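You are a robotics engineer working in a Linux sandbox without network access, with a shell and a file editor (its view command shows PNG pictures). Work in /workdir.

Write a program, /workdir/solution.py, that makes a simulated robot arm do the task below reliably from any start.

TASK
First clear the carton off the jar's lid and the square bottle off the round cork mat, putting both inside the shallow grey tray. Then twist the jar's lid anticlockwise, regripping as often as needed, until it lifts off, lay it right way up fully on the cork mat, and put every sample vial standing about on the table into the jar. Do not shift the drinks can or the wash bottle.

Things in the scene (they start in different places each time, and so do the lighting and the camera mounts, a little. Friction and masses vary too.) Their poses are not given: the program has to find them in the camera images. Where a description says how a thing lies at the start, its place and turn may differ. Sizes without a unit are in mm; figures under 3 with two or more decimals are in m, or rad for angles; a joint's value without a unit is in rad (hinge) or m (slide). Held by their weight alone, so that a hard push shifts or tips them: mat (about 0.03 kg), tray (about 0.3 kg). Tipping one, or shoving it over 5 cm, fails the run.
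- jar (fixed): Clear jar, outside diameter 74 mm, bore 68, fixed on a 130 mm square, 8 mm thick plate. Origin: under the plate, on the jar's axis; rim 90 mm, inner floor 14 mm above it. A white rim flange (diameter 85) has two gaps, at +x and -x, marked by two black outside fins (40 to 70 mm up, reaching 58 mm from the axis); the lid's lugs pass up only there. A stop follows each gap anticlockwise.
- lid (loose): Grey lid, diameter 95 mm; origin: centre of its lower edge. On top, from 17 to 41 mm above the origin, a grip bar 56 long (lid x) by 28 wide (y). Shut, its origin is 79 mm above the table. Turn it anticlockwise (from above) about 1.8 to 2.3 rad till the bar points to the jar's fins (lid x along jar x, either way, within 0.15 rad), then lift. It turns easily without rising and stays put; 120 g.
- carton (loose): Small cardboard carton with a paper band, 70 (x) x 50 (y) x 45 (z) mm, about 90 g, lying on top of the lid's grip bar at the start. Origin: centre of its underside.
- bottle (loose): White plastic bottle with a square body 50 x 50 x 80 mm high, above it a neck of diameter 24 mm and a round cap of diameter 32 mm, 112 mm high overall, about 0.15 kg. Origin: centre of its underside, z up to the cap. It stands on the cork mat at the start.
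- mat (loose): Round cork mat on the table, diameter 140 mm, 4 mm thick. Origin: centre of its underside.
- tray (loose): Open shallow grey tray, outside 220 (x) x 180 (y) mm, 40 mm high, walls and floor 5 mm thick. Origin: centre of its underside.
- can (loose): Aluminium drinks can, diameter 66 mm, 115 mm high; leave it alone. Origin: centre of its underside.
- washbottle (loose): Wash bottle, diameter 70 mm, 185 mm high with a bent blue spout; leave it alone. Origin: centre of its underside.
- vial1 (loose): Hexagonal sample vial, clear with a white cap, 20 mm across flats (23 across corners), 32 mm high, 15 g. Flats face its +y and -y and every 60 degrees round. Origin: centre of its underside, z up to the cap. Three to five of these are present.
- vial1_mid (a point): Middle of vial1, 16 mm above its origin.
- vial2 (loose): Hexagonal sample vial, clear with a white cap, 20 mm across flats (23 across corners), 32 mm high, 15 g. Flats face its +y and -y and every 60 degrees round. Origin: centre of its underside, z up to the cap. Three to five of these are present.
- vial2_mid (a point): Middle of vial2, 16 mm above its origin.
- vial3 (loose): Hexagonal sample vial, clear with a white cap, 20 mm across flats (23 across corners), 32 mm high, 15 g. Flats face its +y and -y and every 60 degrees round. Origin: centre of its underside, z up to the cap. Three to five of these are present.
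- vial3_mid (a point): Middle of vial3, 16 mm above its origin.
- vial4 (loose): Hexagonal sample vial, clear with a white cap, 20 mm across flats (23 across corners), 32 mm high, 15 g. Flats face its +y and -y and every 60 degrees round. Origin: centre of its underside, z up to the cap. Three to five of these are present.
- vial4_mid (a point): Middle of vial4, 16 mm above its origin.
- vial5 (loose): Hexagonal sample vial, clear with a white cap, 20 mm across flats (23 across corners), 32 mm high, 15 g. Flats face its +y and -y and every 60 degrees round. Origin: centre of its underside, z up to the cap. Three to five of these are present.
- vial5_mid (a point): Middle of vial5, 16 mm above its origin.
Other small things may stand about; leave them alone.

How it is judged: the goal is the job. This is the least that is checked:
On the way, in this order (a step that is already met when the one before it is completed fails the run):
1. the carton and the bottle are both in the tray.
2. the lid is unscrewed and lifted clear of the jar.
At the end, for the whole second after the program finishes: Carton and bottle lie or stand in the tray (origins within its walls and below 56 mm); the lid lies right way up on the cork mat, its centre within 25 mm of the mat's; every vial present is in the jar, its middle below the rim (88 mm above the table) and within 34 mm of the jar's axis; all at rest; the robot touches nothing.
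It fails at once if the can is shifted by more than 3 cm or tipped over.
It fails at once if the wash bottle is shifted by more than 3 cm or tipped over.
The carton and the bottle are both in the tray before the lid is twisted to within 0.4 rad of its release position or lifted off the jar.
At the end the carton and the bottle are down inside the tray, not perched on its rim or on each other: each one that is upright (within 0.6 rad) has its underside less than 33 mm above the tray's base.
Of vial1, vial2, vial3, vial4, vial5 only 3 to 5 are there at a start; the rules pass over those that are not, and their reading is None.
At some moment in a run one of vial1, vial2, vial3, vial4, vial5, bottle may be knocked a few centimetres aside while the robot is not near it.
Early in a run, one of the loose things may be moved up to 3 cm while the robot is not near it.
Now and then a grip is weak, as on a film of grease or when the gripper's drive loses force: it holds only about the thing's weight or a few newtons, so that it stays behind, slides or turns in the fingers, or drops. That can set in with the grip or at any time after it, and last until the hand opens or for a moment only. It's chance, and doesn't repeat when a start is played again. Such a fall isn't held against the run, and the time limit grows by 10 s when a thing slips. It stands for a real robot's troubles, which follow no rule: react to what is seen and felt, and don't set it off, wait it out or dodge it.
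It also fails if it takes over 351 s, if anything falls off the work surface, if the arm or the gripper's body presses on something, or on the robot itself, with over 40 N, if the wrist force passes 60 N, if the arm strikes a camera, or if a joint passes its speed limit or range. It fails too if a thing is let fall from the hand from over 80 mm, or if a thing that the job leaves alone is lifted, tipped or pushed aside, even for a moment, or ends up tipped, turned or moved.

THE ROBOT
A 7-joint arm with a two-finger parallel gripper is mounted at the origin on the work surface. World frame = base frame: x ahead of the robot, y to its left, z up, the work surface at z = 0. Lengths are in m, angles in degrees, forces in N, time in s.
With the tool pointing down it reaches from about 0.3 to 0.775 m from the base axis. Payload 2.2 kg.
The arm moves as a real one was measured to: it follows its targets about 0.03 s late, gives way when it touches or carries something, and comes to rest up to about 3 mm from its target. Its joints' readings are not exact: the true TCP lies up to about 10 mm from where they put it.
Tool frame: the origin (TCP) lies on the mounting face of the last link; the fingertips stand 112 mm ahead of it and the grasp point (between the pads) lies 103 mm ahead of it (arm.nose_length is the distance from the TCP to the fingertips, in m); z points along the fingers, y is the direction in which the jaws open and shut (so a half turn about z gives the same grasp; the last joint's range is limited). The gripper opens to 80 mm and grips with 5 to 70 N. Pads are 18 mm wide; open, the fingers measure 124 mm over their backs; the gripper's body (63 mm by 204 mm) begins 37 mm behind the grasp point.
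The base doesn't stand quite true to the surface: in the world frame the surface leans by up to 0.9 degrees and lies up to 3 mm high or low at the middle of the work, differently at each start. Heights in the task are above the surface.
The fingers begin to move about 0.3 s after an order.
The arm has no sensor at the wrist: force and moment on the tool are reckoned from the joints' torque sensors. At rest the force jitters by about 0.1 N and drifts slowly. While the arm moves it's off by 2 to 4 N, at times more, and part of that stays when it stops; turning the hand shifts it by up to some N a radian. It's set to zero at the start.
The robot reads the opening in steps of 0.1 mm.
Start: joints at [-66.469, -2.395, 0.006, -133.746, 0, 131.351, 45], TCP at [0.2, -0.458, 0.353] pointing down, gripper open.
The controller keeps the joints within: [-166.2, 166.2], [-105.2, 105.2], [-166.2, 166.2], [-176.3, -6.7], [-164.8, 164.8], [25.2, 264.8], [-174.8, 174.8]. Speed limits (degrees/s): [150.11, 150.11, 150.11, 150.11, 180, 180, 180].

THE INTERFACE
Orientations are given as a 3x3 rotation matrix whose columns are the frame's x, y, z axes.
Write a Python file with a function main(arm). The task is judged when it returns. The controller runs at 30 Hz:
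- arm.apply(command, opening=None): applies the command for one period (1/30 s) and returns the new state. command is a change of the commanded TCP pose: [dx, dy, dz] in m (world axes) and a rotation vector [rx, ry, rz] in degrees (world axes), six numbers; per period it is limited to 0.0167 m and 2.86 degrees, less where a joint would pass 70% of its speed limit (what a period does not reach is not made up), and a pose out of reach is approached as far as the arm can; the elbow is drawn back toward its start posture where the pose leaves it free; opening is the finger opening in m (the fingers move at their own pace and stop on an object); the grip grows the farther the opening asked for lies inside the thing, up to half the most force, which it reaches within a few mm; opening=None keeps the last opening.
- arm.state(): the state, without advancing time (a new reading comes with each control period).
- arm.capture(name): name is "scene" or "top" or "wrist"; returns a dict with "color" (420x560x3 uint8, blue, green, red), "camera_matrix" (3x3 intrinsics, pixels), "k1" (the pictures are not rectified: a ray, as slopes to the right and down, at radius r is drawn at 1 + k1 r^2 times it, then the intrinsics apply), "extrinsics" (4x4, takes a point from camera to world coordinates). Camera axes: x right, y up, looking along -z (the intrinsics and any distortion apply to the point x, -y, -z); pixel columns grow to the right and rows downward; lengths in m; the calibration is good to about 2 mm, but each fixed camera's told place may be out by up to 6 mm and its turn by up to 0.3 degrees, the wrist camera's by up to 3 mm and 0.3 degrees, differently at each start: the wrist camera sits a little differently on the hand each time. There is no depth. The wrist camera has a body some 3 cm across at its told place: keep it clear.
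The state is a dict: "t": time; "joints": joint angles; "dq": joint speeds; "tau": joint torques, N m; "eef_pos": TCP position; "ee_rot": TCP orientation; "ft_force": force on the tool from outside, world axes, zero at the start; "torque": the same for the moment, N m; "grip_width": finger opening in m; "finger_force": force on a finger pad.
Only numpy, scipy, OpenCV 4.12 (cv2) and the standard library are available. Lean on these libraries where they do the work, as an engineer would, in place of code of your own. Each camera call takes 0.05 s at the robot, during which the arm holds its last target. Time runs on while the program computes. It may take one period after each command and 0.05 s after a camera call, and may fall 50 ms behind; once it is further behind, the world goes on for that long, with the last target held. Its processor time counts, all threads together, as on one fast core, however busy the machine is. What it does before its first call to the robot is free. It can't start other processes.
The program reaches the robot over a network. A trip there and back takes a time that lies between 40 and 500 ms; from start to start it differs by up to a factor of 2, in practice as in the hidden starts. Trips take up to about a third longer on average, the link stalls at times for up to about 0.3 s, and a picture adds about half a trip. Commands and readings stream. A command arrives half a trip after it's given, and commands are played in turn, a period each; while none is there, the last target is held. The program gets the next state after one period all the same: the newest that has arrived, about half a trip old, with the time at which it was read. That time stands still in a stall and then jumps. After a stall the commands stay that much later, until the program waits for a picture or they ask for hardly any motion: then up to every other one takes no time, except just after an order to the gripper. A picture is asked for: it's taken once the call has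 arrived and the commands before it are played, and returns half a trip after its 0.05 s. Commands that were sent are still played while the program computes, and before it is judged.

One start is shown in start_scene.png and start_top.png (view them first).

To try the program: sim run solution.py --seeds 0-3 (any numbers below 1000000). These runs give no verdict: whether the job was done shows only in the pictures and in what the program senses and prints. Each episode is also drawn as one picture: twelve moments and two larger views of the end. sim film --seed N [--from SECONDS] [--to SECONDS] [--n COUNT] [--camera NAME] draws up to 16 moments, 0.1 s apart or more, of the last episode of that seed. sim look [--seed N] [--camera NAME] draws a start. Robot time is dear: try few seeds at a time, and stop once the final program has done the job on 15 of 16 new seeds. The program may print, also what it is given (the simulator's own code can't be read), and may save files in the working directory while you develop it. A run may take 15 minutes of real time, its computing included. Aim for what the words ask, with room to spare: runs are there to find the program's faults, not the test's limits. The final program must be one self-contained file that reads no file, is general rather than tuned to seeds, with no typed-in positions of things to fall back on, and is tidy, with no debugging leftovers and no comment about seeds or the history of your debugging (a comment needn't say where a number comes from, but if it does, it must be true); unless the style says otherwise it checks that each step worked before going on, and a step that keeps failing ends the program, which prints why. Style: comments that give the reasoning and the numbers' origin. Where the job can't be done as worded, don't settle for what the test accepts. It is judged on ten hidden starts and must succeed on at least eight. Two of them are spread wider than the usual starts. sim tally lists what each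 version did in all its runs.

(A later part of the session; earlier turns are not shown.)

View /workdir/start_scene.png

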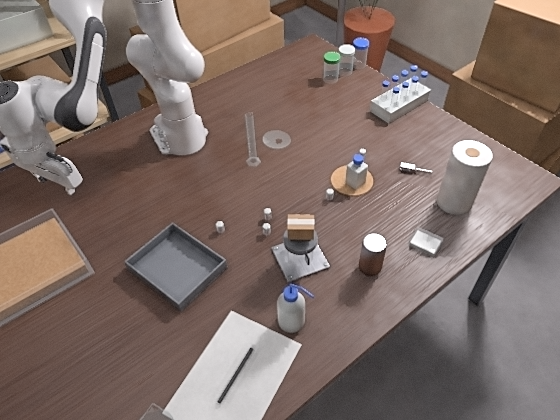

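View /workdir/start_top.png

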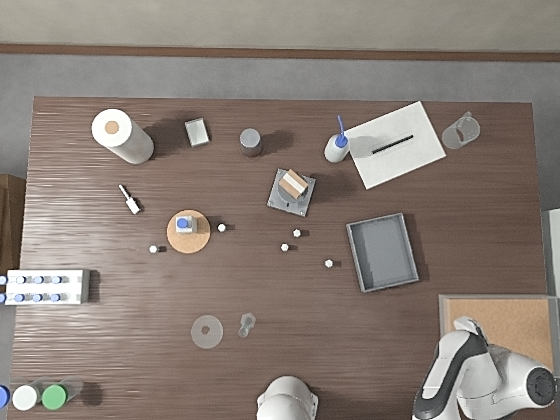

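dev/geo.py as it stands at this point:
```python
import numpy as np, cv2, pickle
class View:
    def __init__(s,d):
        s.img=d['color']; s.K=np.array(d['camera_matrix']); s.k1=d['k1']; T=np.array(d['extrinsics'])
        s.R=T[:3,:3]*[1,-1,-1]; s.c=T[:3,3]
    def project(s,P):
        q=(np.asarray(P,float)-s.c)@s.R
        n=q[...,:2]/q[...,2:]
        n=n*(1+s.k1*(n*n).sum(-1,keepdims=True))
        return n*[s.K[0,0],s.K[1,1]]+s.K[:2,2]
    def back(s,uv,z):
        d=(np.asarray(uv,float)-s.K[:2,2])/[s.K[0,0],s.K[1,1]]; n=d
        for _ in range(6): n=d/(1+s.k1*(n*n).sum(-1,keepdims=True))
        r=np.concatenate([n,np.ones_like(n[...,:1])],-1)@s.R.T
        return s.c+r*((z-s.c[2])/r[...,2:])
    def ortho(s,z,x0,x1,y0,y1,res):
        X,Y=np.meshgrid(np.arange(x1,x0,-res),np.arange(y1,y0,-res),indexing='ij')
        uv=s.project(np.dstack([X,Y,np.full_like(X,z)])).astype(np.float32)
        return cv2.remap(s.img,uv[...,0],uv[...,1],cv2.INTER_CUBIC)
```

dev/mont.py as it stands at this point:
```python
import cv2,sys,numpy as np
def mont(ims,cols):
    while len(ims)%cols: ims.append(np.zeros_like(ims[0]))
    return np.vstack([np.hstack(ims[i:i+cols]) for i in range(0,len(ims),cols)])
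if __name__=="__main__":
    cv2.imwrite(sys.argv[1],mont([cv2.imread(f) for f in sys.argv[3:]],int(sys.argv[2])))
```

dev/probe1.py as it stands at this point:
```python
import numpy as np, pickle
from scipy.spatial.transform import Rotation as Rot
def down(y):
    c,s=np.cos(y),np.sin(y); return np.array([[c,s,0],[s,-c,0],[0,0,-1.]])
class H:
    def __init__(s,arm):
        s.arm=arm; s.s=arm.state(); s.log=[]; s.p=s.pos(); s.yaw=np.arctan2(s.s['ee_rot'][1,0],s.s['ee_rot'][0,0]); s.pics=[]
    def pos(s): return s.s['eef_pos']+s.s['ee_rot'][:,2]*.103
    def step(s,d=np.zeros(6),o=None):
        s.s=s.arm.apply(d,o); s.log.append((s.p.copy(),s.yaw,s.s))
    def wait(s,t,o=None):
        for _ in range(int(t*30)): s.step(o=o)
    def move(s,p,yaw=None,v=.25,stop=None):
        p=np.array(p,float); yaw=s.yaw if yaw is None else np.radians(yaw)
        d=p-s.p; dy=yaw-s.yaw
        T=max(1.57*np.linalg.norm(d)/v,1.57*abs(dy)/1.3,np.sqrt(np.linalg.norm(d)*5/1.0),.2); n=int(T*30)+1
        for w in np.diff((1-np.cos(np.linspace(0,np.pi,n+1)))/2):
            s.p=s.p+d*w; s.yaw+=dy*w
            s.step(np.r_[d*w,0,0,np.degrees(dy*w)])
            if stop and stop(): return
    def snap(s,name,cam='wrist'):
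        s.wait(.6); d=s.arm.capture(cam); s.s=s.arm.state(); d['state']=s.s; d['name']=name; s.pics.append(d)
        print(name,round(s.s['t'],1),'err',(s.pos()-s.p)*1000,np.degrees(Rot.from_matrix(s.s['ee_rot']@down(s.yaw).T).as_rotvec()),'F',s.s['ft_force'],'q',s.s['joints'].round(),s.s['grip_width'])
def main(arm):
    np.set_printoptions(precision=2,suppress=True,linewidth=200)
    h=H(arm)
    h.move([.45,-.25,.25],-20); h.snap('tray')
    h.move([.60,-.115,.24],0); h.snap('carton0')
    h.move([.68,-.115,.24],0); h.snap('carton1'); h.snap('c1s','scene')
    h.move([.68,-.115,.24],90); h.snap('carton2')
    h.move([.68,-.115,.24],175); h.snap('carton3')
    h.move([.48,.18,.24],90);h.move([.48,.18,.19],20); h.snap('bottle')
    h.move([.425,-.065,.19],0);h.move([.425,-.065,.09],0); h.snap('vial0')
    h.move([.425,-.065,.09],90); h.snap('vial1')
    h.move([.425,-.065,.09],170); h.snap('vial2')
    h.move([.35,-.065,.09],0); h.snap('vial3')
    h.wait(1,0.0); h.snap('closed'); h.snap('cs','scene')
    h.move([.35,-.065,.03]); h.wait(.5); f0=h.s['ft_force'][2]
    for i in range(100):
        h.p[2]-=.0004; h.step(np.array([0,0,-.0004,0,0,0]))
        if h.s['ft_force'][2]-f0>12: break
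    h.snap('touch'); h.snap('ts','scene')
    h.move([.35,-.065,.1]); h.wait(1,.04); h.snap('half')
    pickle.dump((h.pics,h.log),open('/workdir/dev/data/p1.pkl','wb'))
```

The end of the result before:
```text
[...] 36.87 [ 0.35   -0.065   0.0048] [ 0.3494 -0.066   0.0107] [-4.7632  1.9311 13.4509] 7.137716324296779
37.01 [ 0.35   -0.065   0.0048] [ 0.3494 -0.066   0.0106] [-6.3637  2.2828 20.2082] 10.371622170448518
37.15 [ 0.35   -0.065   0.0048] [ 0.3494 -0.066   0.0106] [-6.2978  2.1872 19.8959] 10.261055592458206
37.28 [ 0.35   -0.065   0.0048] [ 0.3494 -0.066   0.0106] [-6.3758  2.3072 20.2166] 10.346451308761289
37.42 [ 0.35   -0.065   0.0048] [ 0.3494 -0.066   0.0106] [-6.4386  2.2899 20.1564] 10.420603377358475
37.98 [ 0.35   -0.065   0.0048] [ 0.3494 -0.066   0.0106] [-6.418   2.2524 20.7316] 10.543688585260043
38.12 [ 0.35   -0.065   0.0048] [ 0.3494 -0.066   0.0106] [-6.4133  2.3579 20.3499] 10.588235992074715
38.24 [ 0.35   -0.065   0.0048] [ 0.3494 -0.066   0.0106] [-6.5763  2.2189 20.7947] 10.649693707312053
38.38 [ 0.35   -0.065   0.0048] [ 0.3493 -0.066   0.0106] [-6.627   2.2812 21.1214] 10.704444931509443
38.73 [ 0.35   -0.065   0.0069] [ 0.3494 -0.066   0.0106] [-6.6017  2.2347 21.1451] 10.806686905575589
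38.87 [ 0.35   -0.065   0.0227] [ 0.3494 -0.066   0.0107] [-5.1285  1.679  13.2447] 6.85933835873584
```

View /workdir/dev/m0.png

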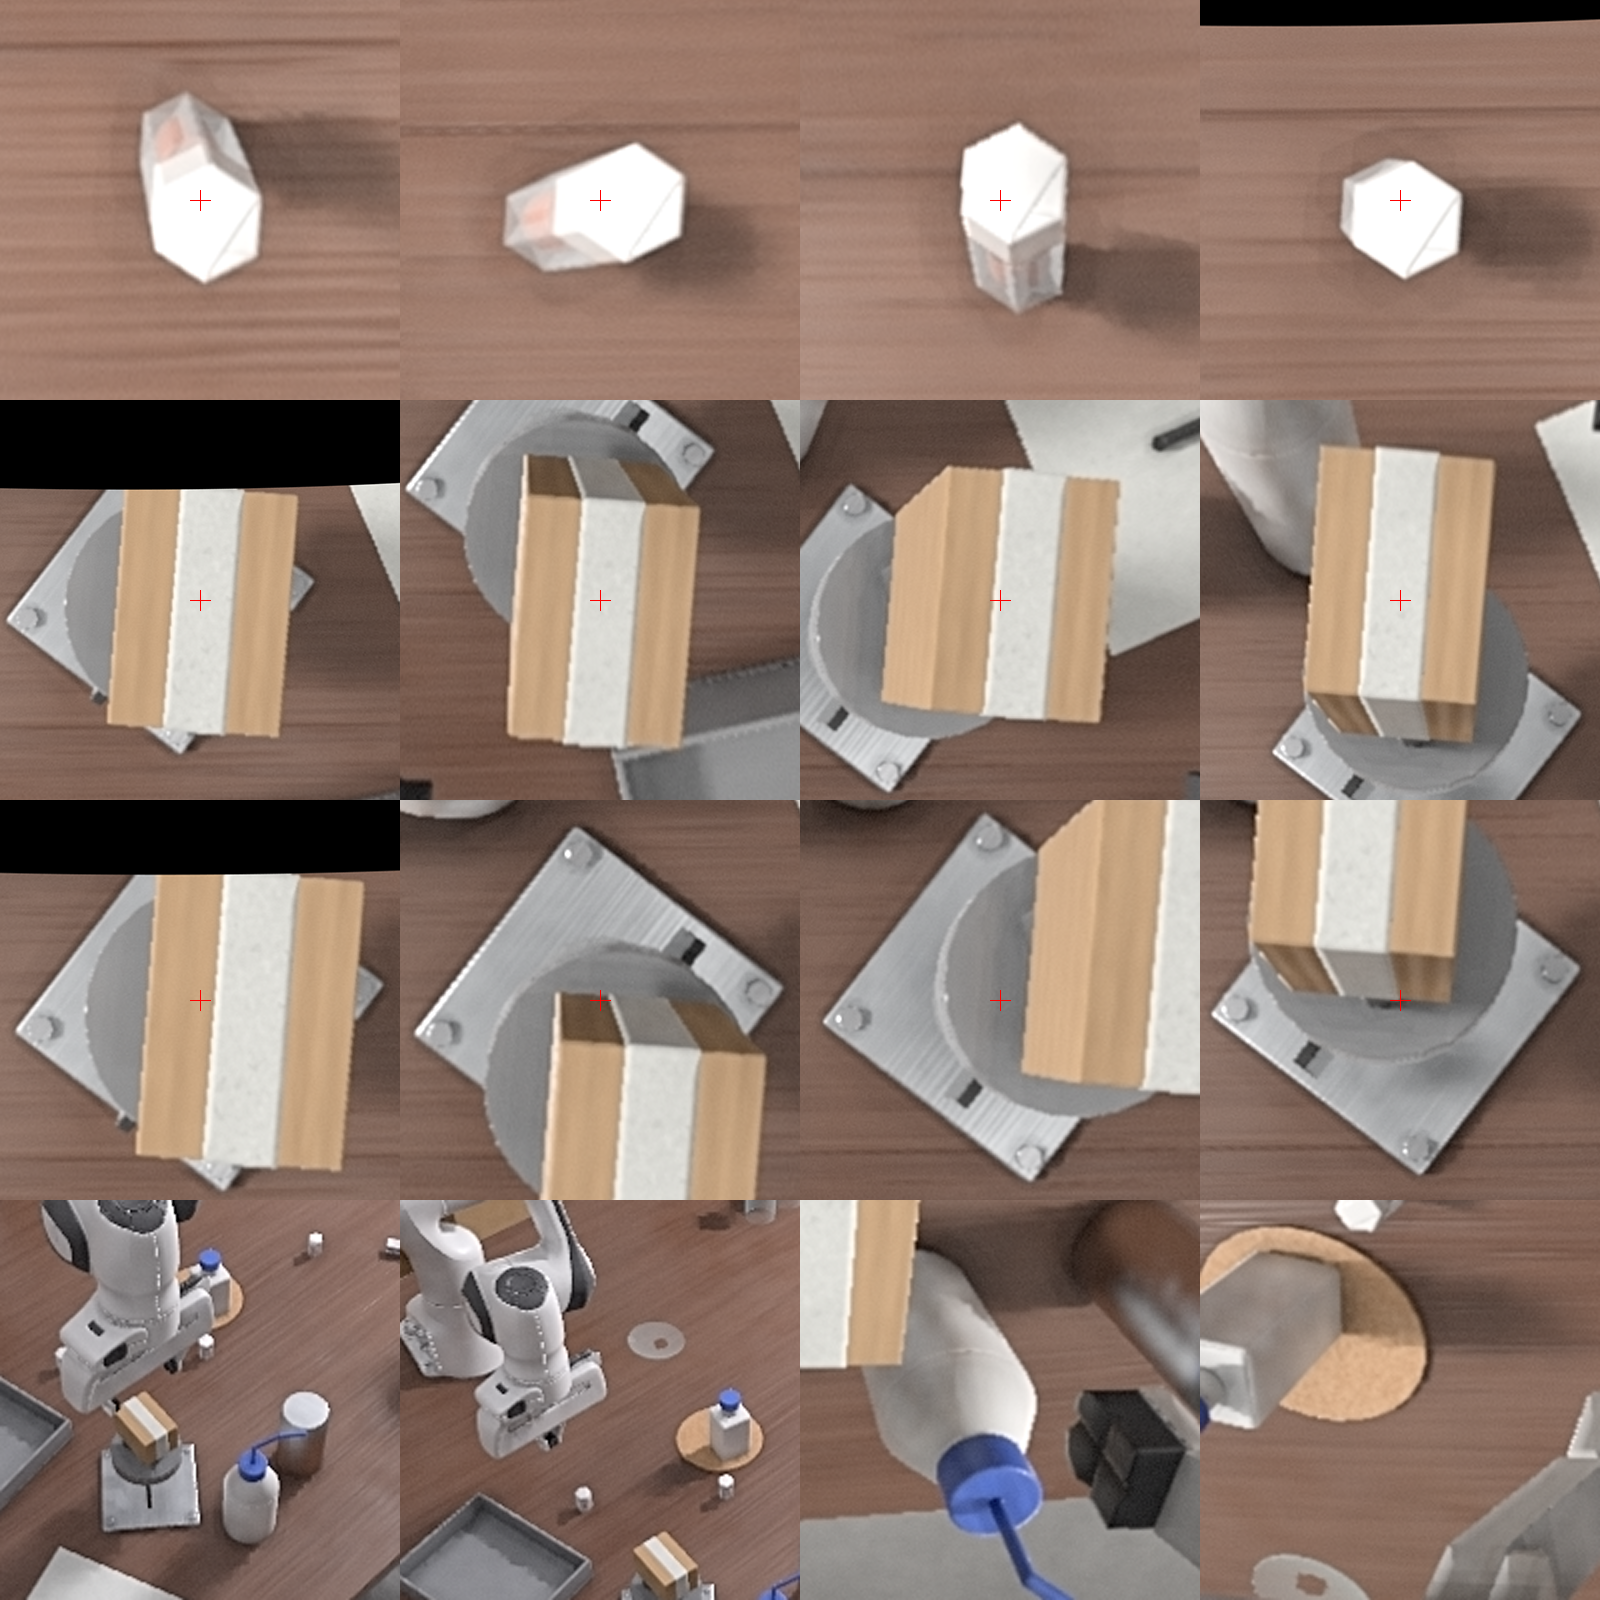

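```bash
cd /workdir; sed -n '1,/^def main/p' dev/probe1.py > dev/probe2.py; cat >> dev/probe2.py <<'E'
    np.set_printoptions(precision=2,suppress=True,linewidth=200)
    h=H(arm)
    h.move([.681,-.117,.24],-3.5); h.move([.681,-.117,.152]); h.wait(.3); h.wait(1.5,0.0); h.snap('hold')
    h.move([.681,-.117,.2]); h.move([.42,-.25,.2]);h.move([.42,-.25,.14]); h.snap('overtray'); h.move([.42,-.25,.034]); h.wait(.3); h.wait(1.2,.08); h.move([.42,-.25,.15]); h.snap('intray')
    h.move([.42,-.25,.2])
    h.move([.62,-.115,.2],0); h.snap('lid0')
    h.move([.68,-.115,.2],0); h.snap('lid1')
    h.move([.68,-.115,.2],90); h.snap('lid2')
    h.move([.68,-.115,.2],175); h.snap('lid3')
    h.move([.55,.11,.2],90); h.move([.55,.11,.1],90); h.wait(.1,0.0)
    # topple vial and bottle
    h.move([.425,-.03,.1],0); h.move([.425,-.03,.036]); h.move([.425,-.09,.036],v=.6); h.move([.425,-.09,.2])
    h.move([.49,.14,.2]);h.move([.49,.14,.108]); h.move([.49,.26,.108],v=.1); h.move([.49,.26,.2]); h.wait(.1,.08)
    h.move([.46,.26,.2]); h.snap('bl0'); h.move([.40,.26,.2]); h.snap('bl1')
    h.move([.425,-.11,.2]);h.move([.425,-.11,.1]); h.snap('vl0'); h.move([.36,-.11,.1]); h.snap('vl1')
    h.move([.4,-.2,.25]); h.move([.2,-.458,.25],-66); h.snap('top','top'); h.snap('scene','scene')
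    pickle.dump((h.pics,h.log),open('/workdir/dev/data/p2.pkl','wb'))
E
sim run dev/probe2.py --seeds 2; python3 - <<'E'
import sys; sys.path.insert(0,'dev')
from geo import *; from mont import mont
P,L=pickle.load(open('dev/data/p2.pkl','rb'))
cv2.imwrite('dev/m0.png',mont([p['color'] for p in P[1:]],3))
for p,y,s in L:
    if 4.5<s['t']<7.5: print(round(s['t'],2),round(s['grip_width'],4),round(s['finger_force'],1),s['ft_force'].round(1),end=' | ')
E
```

View /workdir/dev/m0.png

```text
seed 2: ran (51.03 s)
  peaks (forces smoothed over 0.04 s; joint_speed as a share of its limit): {'wrist_N': 8.83, 'joint_speed': 0.51}
  printed:
    hold 7.1 err [-0.   -0.75 -0.82] [-0.02  0.11 -0.11] F [1.52 2.63 1.61] q [-12.  36.   3. -93.  -2. 129.  40.] 0.049632
    overtray 10.9 err [ 0.09 -0.65 -0.19] [-0.05  0.04 -0.12] F [ 0.33  0.33 -2.27] q [ -28.    9.   -3. -140.    1.  148.   17.] 0.049632
    intray 14.7 err [-0.17 -0.33  0.01] [ 0.12  0.01 -0.02] F [ 0.85  2.23 -1.18] q [ -30.    7.   -1. -140.    0.  147.   17.] 0.07999200000000001
    lid0 17.8 err [-0.16 -0.86 -0.41] [-0.1  -0.02 -0.11] F [-0.77  0.35 -1.32] q [ -15.   22.    4. -108.   -2.  130.   36.] 0.07999200000000001
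    lid1 19.3 err [ 0.69 -1.05 -0.63] [-0.06  0.03 -0.11] F [-1.07  2.93  0.11] q [-12.  32.   3. -92.  -2. 124.  37.] 0.07999200000000001
    lid2 22.0 err [ 0.33 -0.95 -0.58] [-0.12  0.01 -0.1 ] F [-2.88  1.96 -0.74] q [-17.  32.   8. -92.  -6. 124. -51.] 0.07999200000000001
    lid3 24.6 err [ 0.66 -0.75 -0.48] [-0.05 -0.07 -0.11] F [-3.37 -1.37  1.96] q [ -18.   33.   10.  -92.   -7.  124. -136.] 0.07999200000000001
    bl0 37.9 err [-0.21 -1.54  0.07] [-0.13  0.02 -0.12] F [0.61 2.13 0.66] q [  26.    7.    3. -131.   -1.  137.   75.] 0.07999200000000001
    bl1 39.2 err [-0.18 -1.61  0.46] [-0.08 -0.03 -0.09] F [-0.47  1.97 -0.01] q [  30.   -1.    3. -141.   -0.  140.   78.] 0.07999200000000001
    vl0 43.2 err [ 0.08 -0.91 -0.26] [ 0.04  0.01 -0.03] F [0.58 0.63 1.37] q [  -4.    9.  -10. -149.    4.  157.   28.] 0.07999200000000001
    vl1 44.8 err [-0.16 -0.62  0.8 ] [ 0.04 -0.06 -0.09] F [ 0.43  1.08 -0.11] q [  -9.    1.   -8. -160.    1.  161.   28.] 0.07999200000000001
    top 48.9 err [-0.13 -0.31  0.22] [-0.12  0.08 -0.05] F [ 1.58 -0.67 -0.46] q [ -53.   -2.  -13. -134.   -1.  131.   45.] 0.07999200000000001
    scene 49.7 err [-0.05 -0.25  0.29] [-0.13  0.1  -0.1 ] F [ 1.6  -0.65 -0.84] q [ -56.   -2.  -11. -134.   -1.  131.   45.] 0.07999200000000001
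seed 2 drawn, picture: /workdir/pics/film_19_2.png
1 run
4.52 0.0805 0.0 [0.9 3.  0.5] | 4.55 0.0805 0.0 [0.9 2.7 0.8] | 4.58 0.0805 0.0 [1.  3.2 1. ] | 4.62 0.0805 0.0 [1.  3.  1.2] | 4.65 0.0805 0.0 [1.3 2.5 1.5] | 4.68 0.0805 0.0 [1.  2.2 2. ] | 4.72 0.0805 0.0 [1.7 2.3 2.2] | 4.73 0.0805 0.0 [1.7 2.6 2.2] | 4.73 0.0805 0.0 [1.7 2.6 2.2] | 4.73 0.0805 0.0 [1.7 2.6 2.2] | 4.73 0.0805 0.0 [1.7 2.6 2.2] | 4.73 0.0805 0.0 [1.7 2.6 2.2] | 4.91 0.0805 0.0 [1.8 2.4 1.3] | 4.95 0.0805 0.0 [1.8 2.4 1.4] | 4.97 0.0805 0.0 [1.8 2.3 1.3] | 5.02 0.0805 0.0 [1.9 2.7 1.3] | 5.05 0.0805 0.0 [1.8 2.5 1.3] | 5.08 0.0805 0.0 [2.1 2.4 1.3] | 5.12 0.0805 0.0 [1.9 2.3 1.2] | 5.15 0.0805 0.0 [1.9 2.2 1.3] | 5.16 0.0805 0.0 [1.8 2.3 1.5] | 5.22 0.0789 0.0 [1.6 2.3 1.4] | 5.25 0.0764 0.0 [1.8 2.3 1.5] | 5.28 0.0735 0.0 [1.8 2.2 1.7] | 5.31 0.0713 0.0 [1.9 2.5 1.5] | 5.34 0.0681 0.0 [1.8 2.2 1.6] | 5.38 0.064 0.0 [1.7 2.3 1.4] | 5.42 0.0607 0.0 [1.5 2.4 1.7] | 5.43 0.059 0.0 [1.7 2.5 1.7] | 5.46 0.0565 0.0 [1.8 2.5 1.5] | 5.52 0.0507 0.1 [1.6 2.7 1.7] | 5.53 0.0498 35.0 [1.5 2.3 1.8] | 5.58 0.0496 35.0 [1.4 2.5 1.7] | 5.62 0.0496 35.0 [1.6 2.4 1.8] | 5.65 0.0496 35.0 [1.8 2.6 1.4] | 5.66 0.0496 35.0 [1.8 2.5 1.7] | 5.72 0.0496 35.0 [1.7 2.4 1.6] | 5.75 0.0496 35.0 [1.7 2.3 1.6] | 5.77 0.0496 35.0 [1.7 2.3 1.7] | 5.82 0.0496 35.0 [1.8 2.5 1.6] | 5.85 0.0496 35.0 [1.7 2.3 1.7] | 5.88 0.0496 35.0 [1.7 2.5 1.7] | 5.91 0.0496 35.0 [1.8 2.6 1.7] | 5.94 0.0496 35.0 [1.7 2.7 1.7] | 5.97 0.0496 35.0 [1.7 2.4 1.7] | 6.02 0.0496 35.0 [1.6 2.5 1.6] | 6.05 0.0496 35.0 [1.5 2.5 1.7] | 6.08 0.0496 35.0 [1.8 2.4 1.7] | 6.11 0.0496 35.0 [1.7 2.5 1.6] | 6.15 0.0496 35.0 [1.7 2.6 1.6] | 6.18 0.0496 35.0 [1.6 2.6 1.6] | 6.21 0.0496 35.0 [1.7 2.5 1.7] | 6.24 0.0496 35.0 [1.7 2.6 1.6] | 6.28 0.0496 35.0 [1.7 2.6 1.6] | 6.32 0.0496 35.0 [1.7 2.4 1.6] | 6.34 0.0496 35.0 [1.7 2.5 1.6] | 6.38 0.0496 35.0 [1.7 2.5 1.7] | 6.42 0.0496 35.0 [1.8 2.5 1.6] | 6.45 0.0496 35.0 [1.7 2.5 1.7] | 6.47 0.0496 35.0 [1.7 2.5 1.6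] | 6.52 0.0496 35.0 [1.5 2.5 1.6] | 6.54 0.0496 35.0 [1.8 2.5 1.6] | 6.57 0.0496 35.0 [1.6 2.6 1.6] | 6.62 0.0496 35.0 [1.6 2.5 1.6] | 6.64 0.0496 35.0 [1.7 2.6 1.6] | 6.68 0.0496 35.0 [1.6 2.6 1.5] | 6.72 0.0496 35.0 [1.8 2.6 1.6] | 6.75 0.0496 35.0 [1.7 2.6 1.6] | 7.11 0.0496 35.0 [1.6 2.5 1.6] | 7.13 0.0496 35.0 [1.5 2.5 1.6] | 7.17 0.0496 35.0 [1.6 2.5 1.5] | 7.22 0.0496 35.0 [1.6 2.6 1.2] | 7.24 0.0496 35.0 [1.4 2.4 0.6] | 7.28 0.0496 35.0 [ 1.   2.3 -0.1] | 7.32 0.0496 35.0 [ 0.7  2.1 -1. ] | 7.35 0.0496 35.0 [ 0.8  3.3 -2. ] | 7.37 0.0496 35.0 [ 1.   3.6 -2.2] | 7.39 0.0496 35.0 [ 1.3  3.3 -2.7] | 7.45 0.0496 35.0 [ 0.5  2.4 -2.7] | 7.47 0.0496 35.0 [-0.1  2.5 -1.8] |
```

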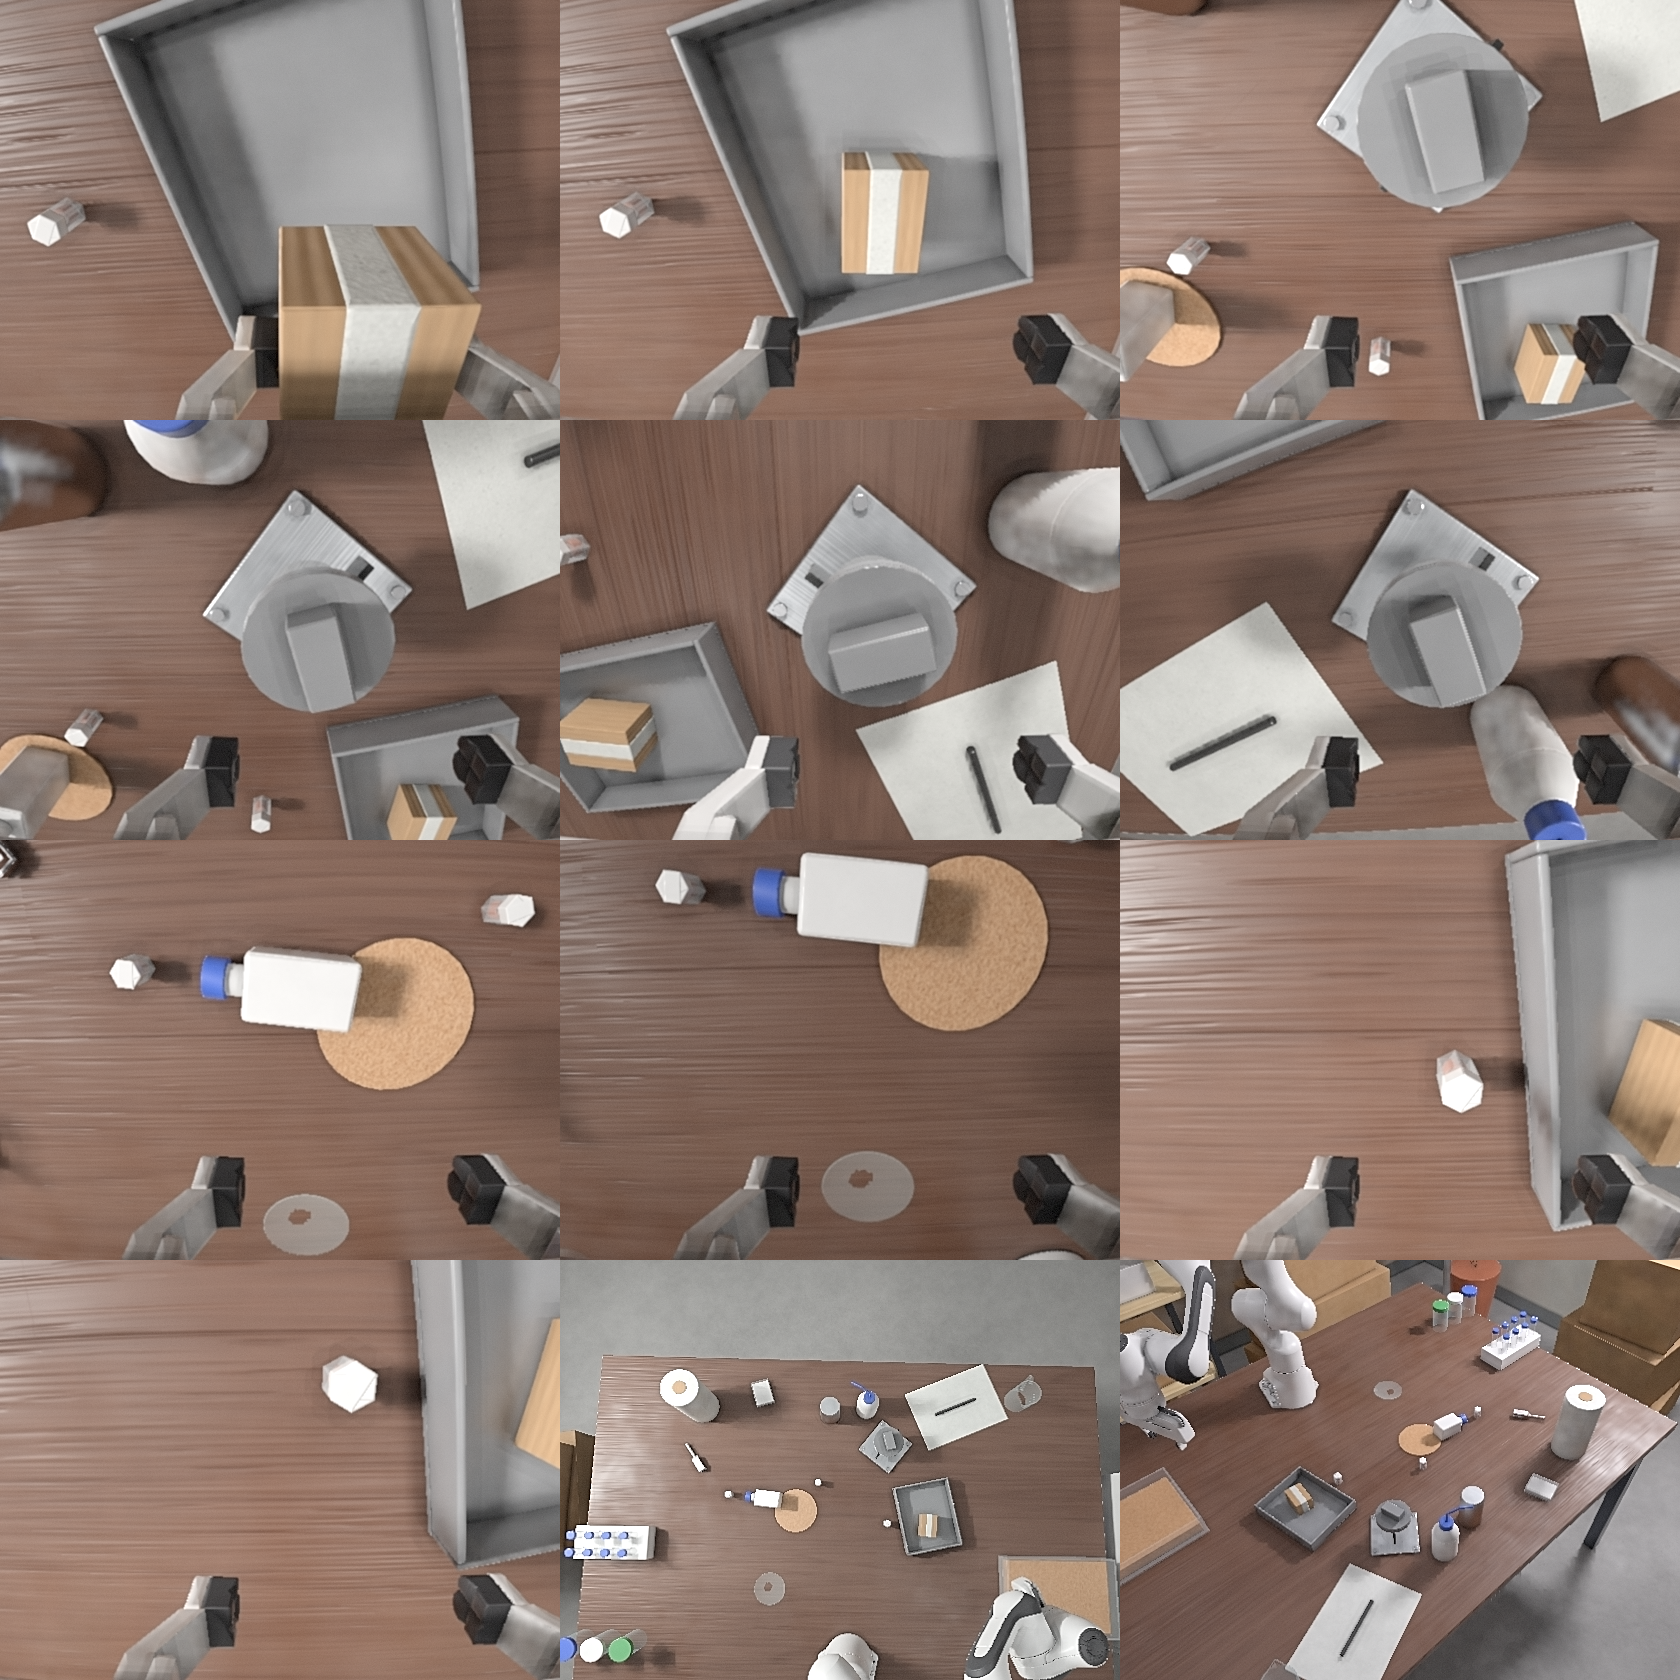

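```bash
cd /workdir; for s in $(seq 24 119); do p=$(sim look --seed $s --camera top | awk '{print $2}'); mv $p dev/looks/top_$s.png; done
python3 - <<'E'
import sys; sys.path.insert(0,'dev')
from geo import *; from mont import mont
for k in range(2):
    cv2.imwrite(f'dev/m{k}.png',mont([cv2.imread(f'dev/looks/top_{s}.png')[100:350,110:450] for s in range(24+48*k,72+48*k)],6))
P,L=pickle.load(open('dev/data/p2.pkl','rb'));D={p['name']:p for p in P}
P,L=pickle.load(open('dev/data/p1.pkl','rb'));D.update({p['name']:p for p in P})
# side elevations: sample the vertical plane through a point, facing the camera
def elev(v,c,w,z0,z1,res,u=None):
    d=np.array(c)-v.c[:2]; u=np.array([d[1],-d[0]])/np.hypot(*d) if u is None else np.array(u)
    Z,U=np.meshgrid(np.arange(z1,z0,-res),np.arange(-w,w,res),indexing='ij')
    uv=v.project(np.dstack([c[0]+U*u[0],c[1]+U*u[1],Z])).astype(np.float32)
    im=cv2.remap(v.img,uv[...,0],uv[...,1],cv2.INTER_CUBIC)
    for z in np.arange(0,z1,.02): cv2.putText(im,f'-{z*1000:.0f}',(0,int((z1-z)/res)+4),0,.4,(0,255,255))
    for x in np.arange(-.06,.07,.01): cv2.line(im,(int((x+w)/res),im.shape[0]-10),(int((x+w)/res),im.shape[0]),(0,255,255))
    return im[:600,:400]
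a=elev(View(D['scene']),(.80,-.05),.08,0,.24,.0004)
b=elev(View(D['carton3']),(.80,-.05),.08,0,.24,.0004)
s=D['half']['state']; g=s['eef_pos']
c=elev(View(D['half']),(g[0]+.009,g[1]),.06,g[2]-.15,g[2]+.03,.0003,(0,1)); print(g)
cv2.imwrite('dev/m2.png',np.hstack([a,b,c]))
E
```

View /workdir/dev/m0.png

View /workdir/dev/m1.png

View /workdir/dev/m2.png

```text
[ 0.35006668 -0.06578346  0.20362174]
```

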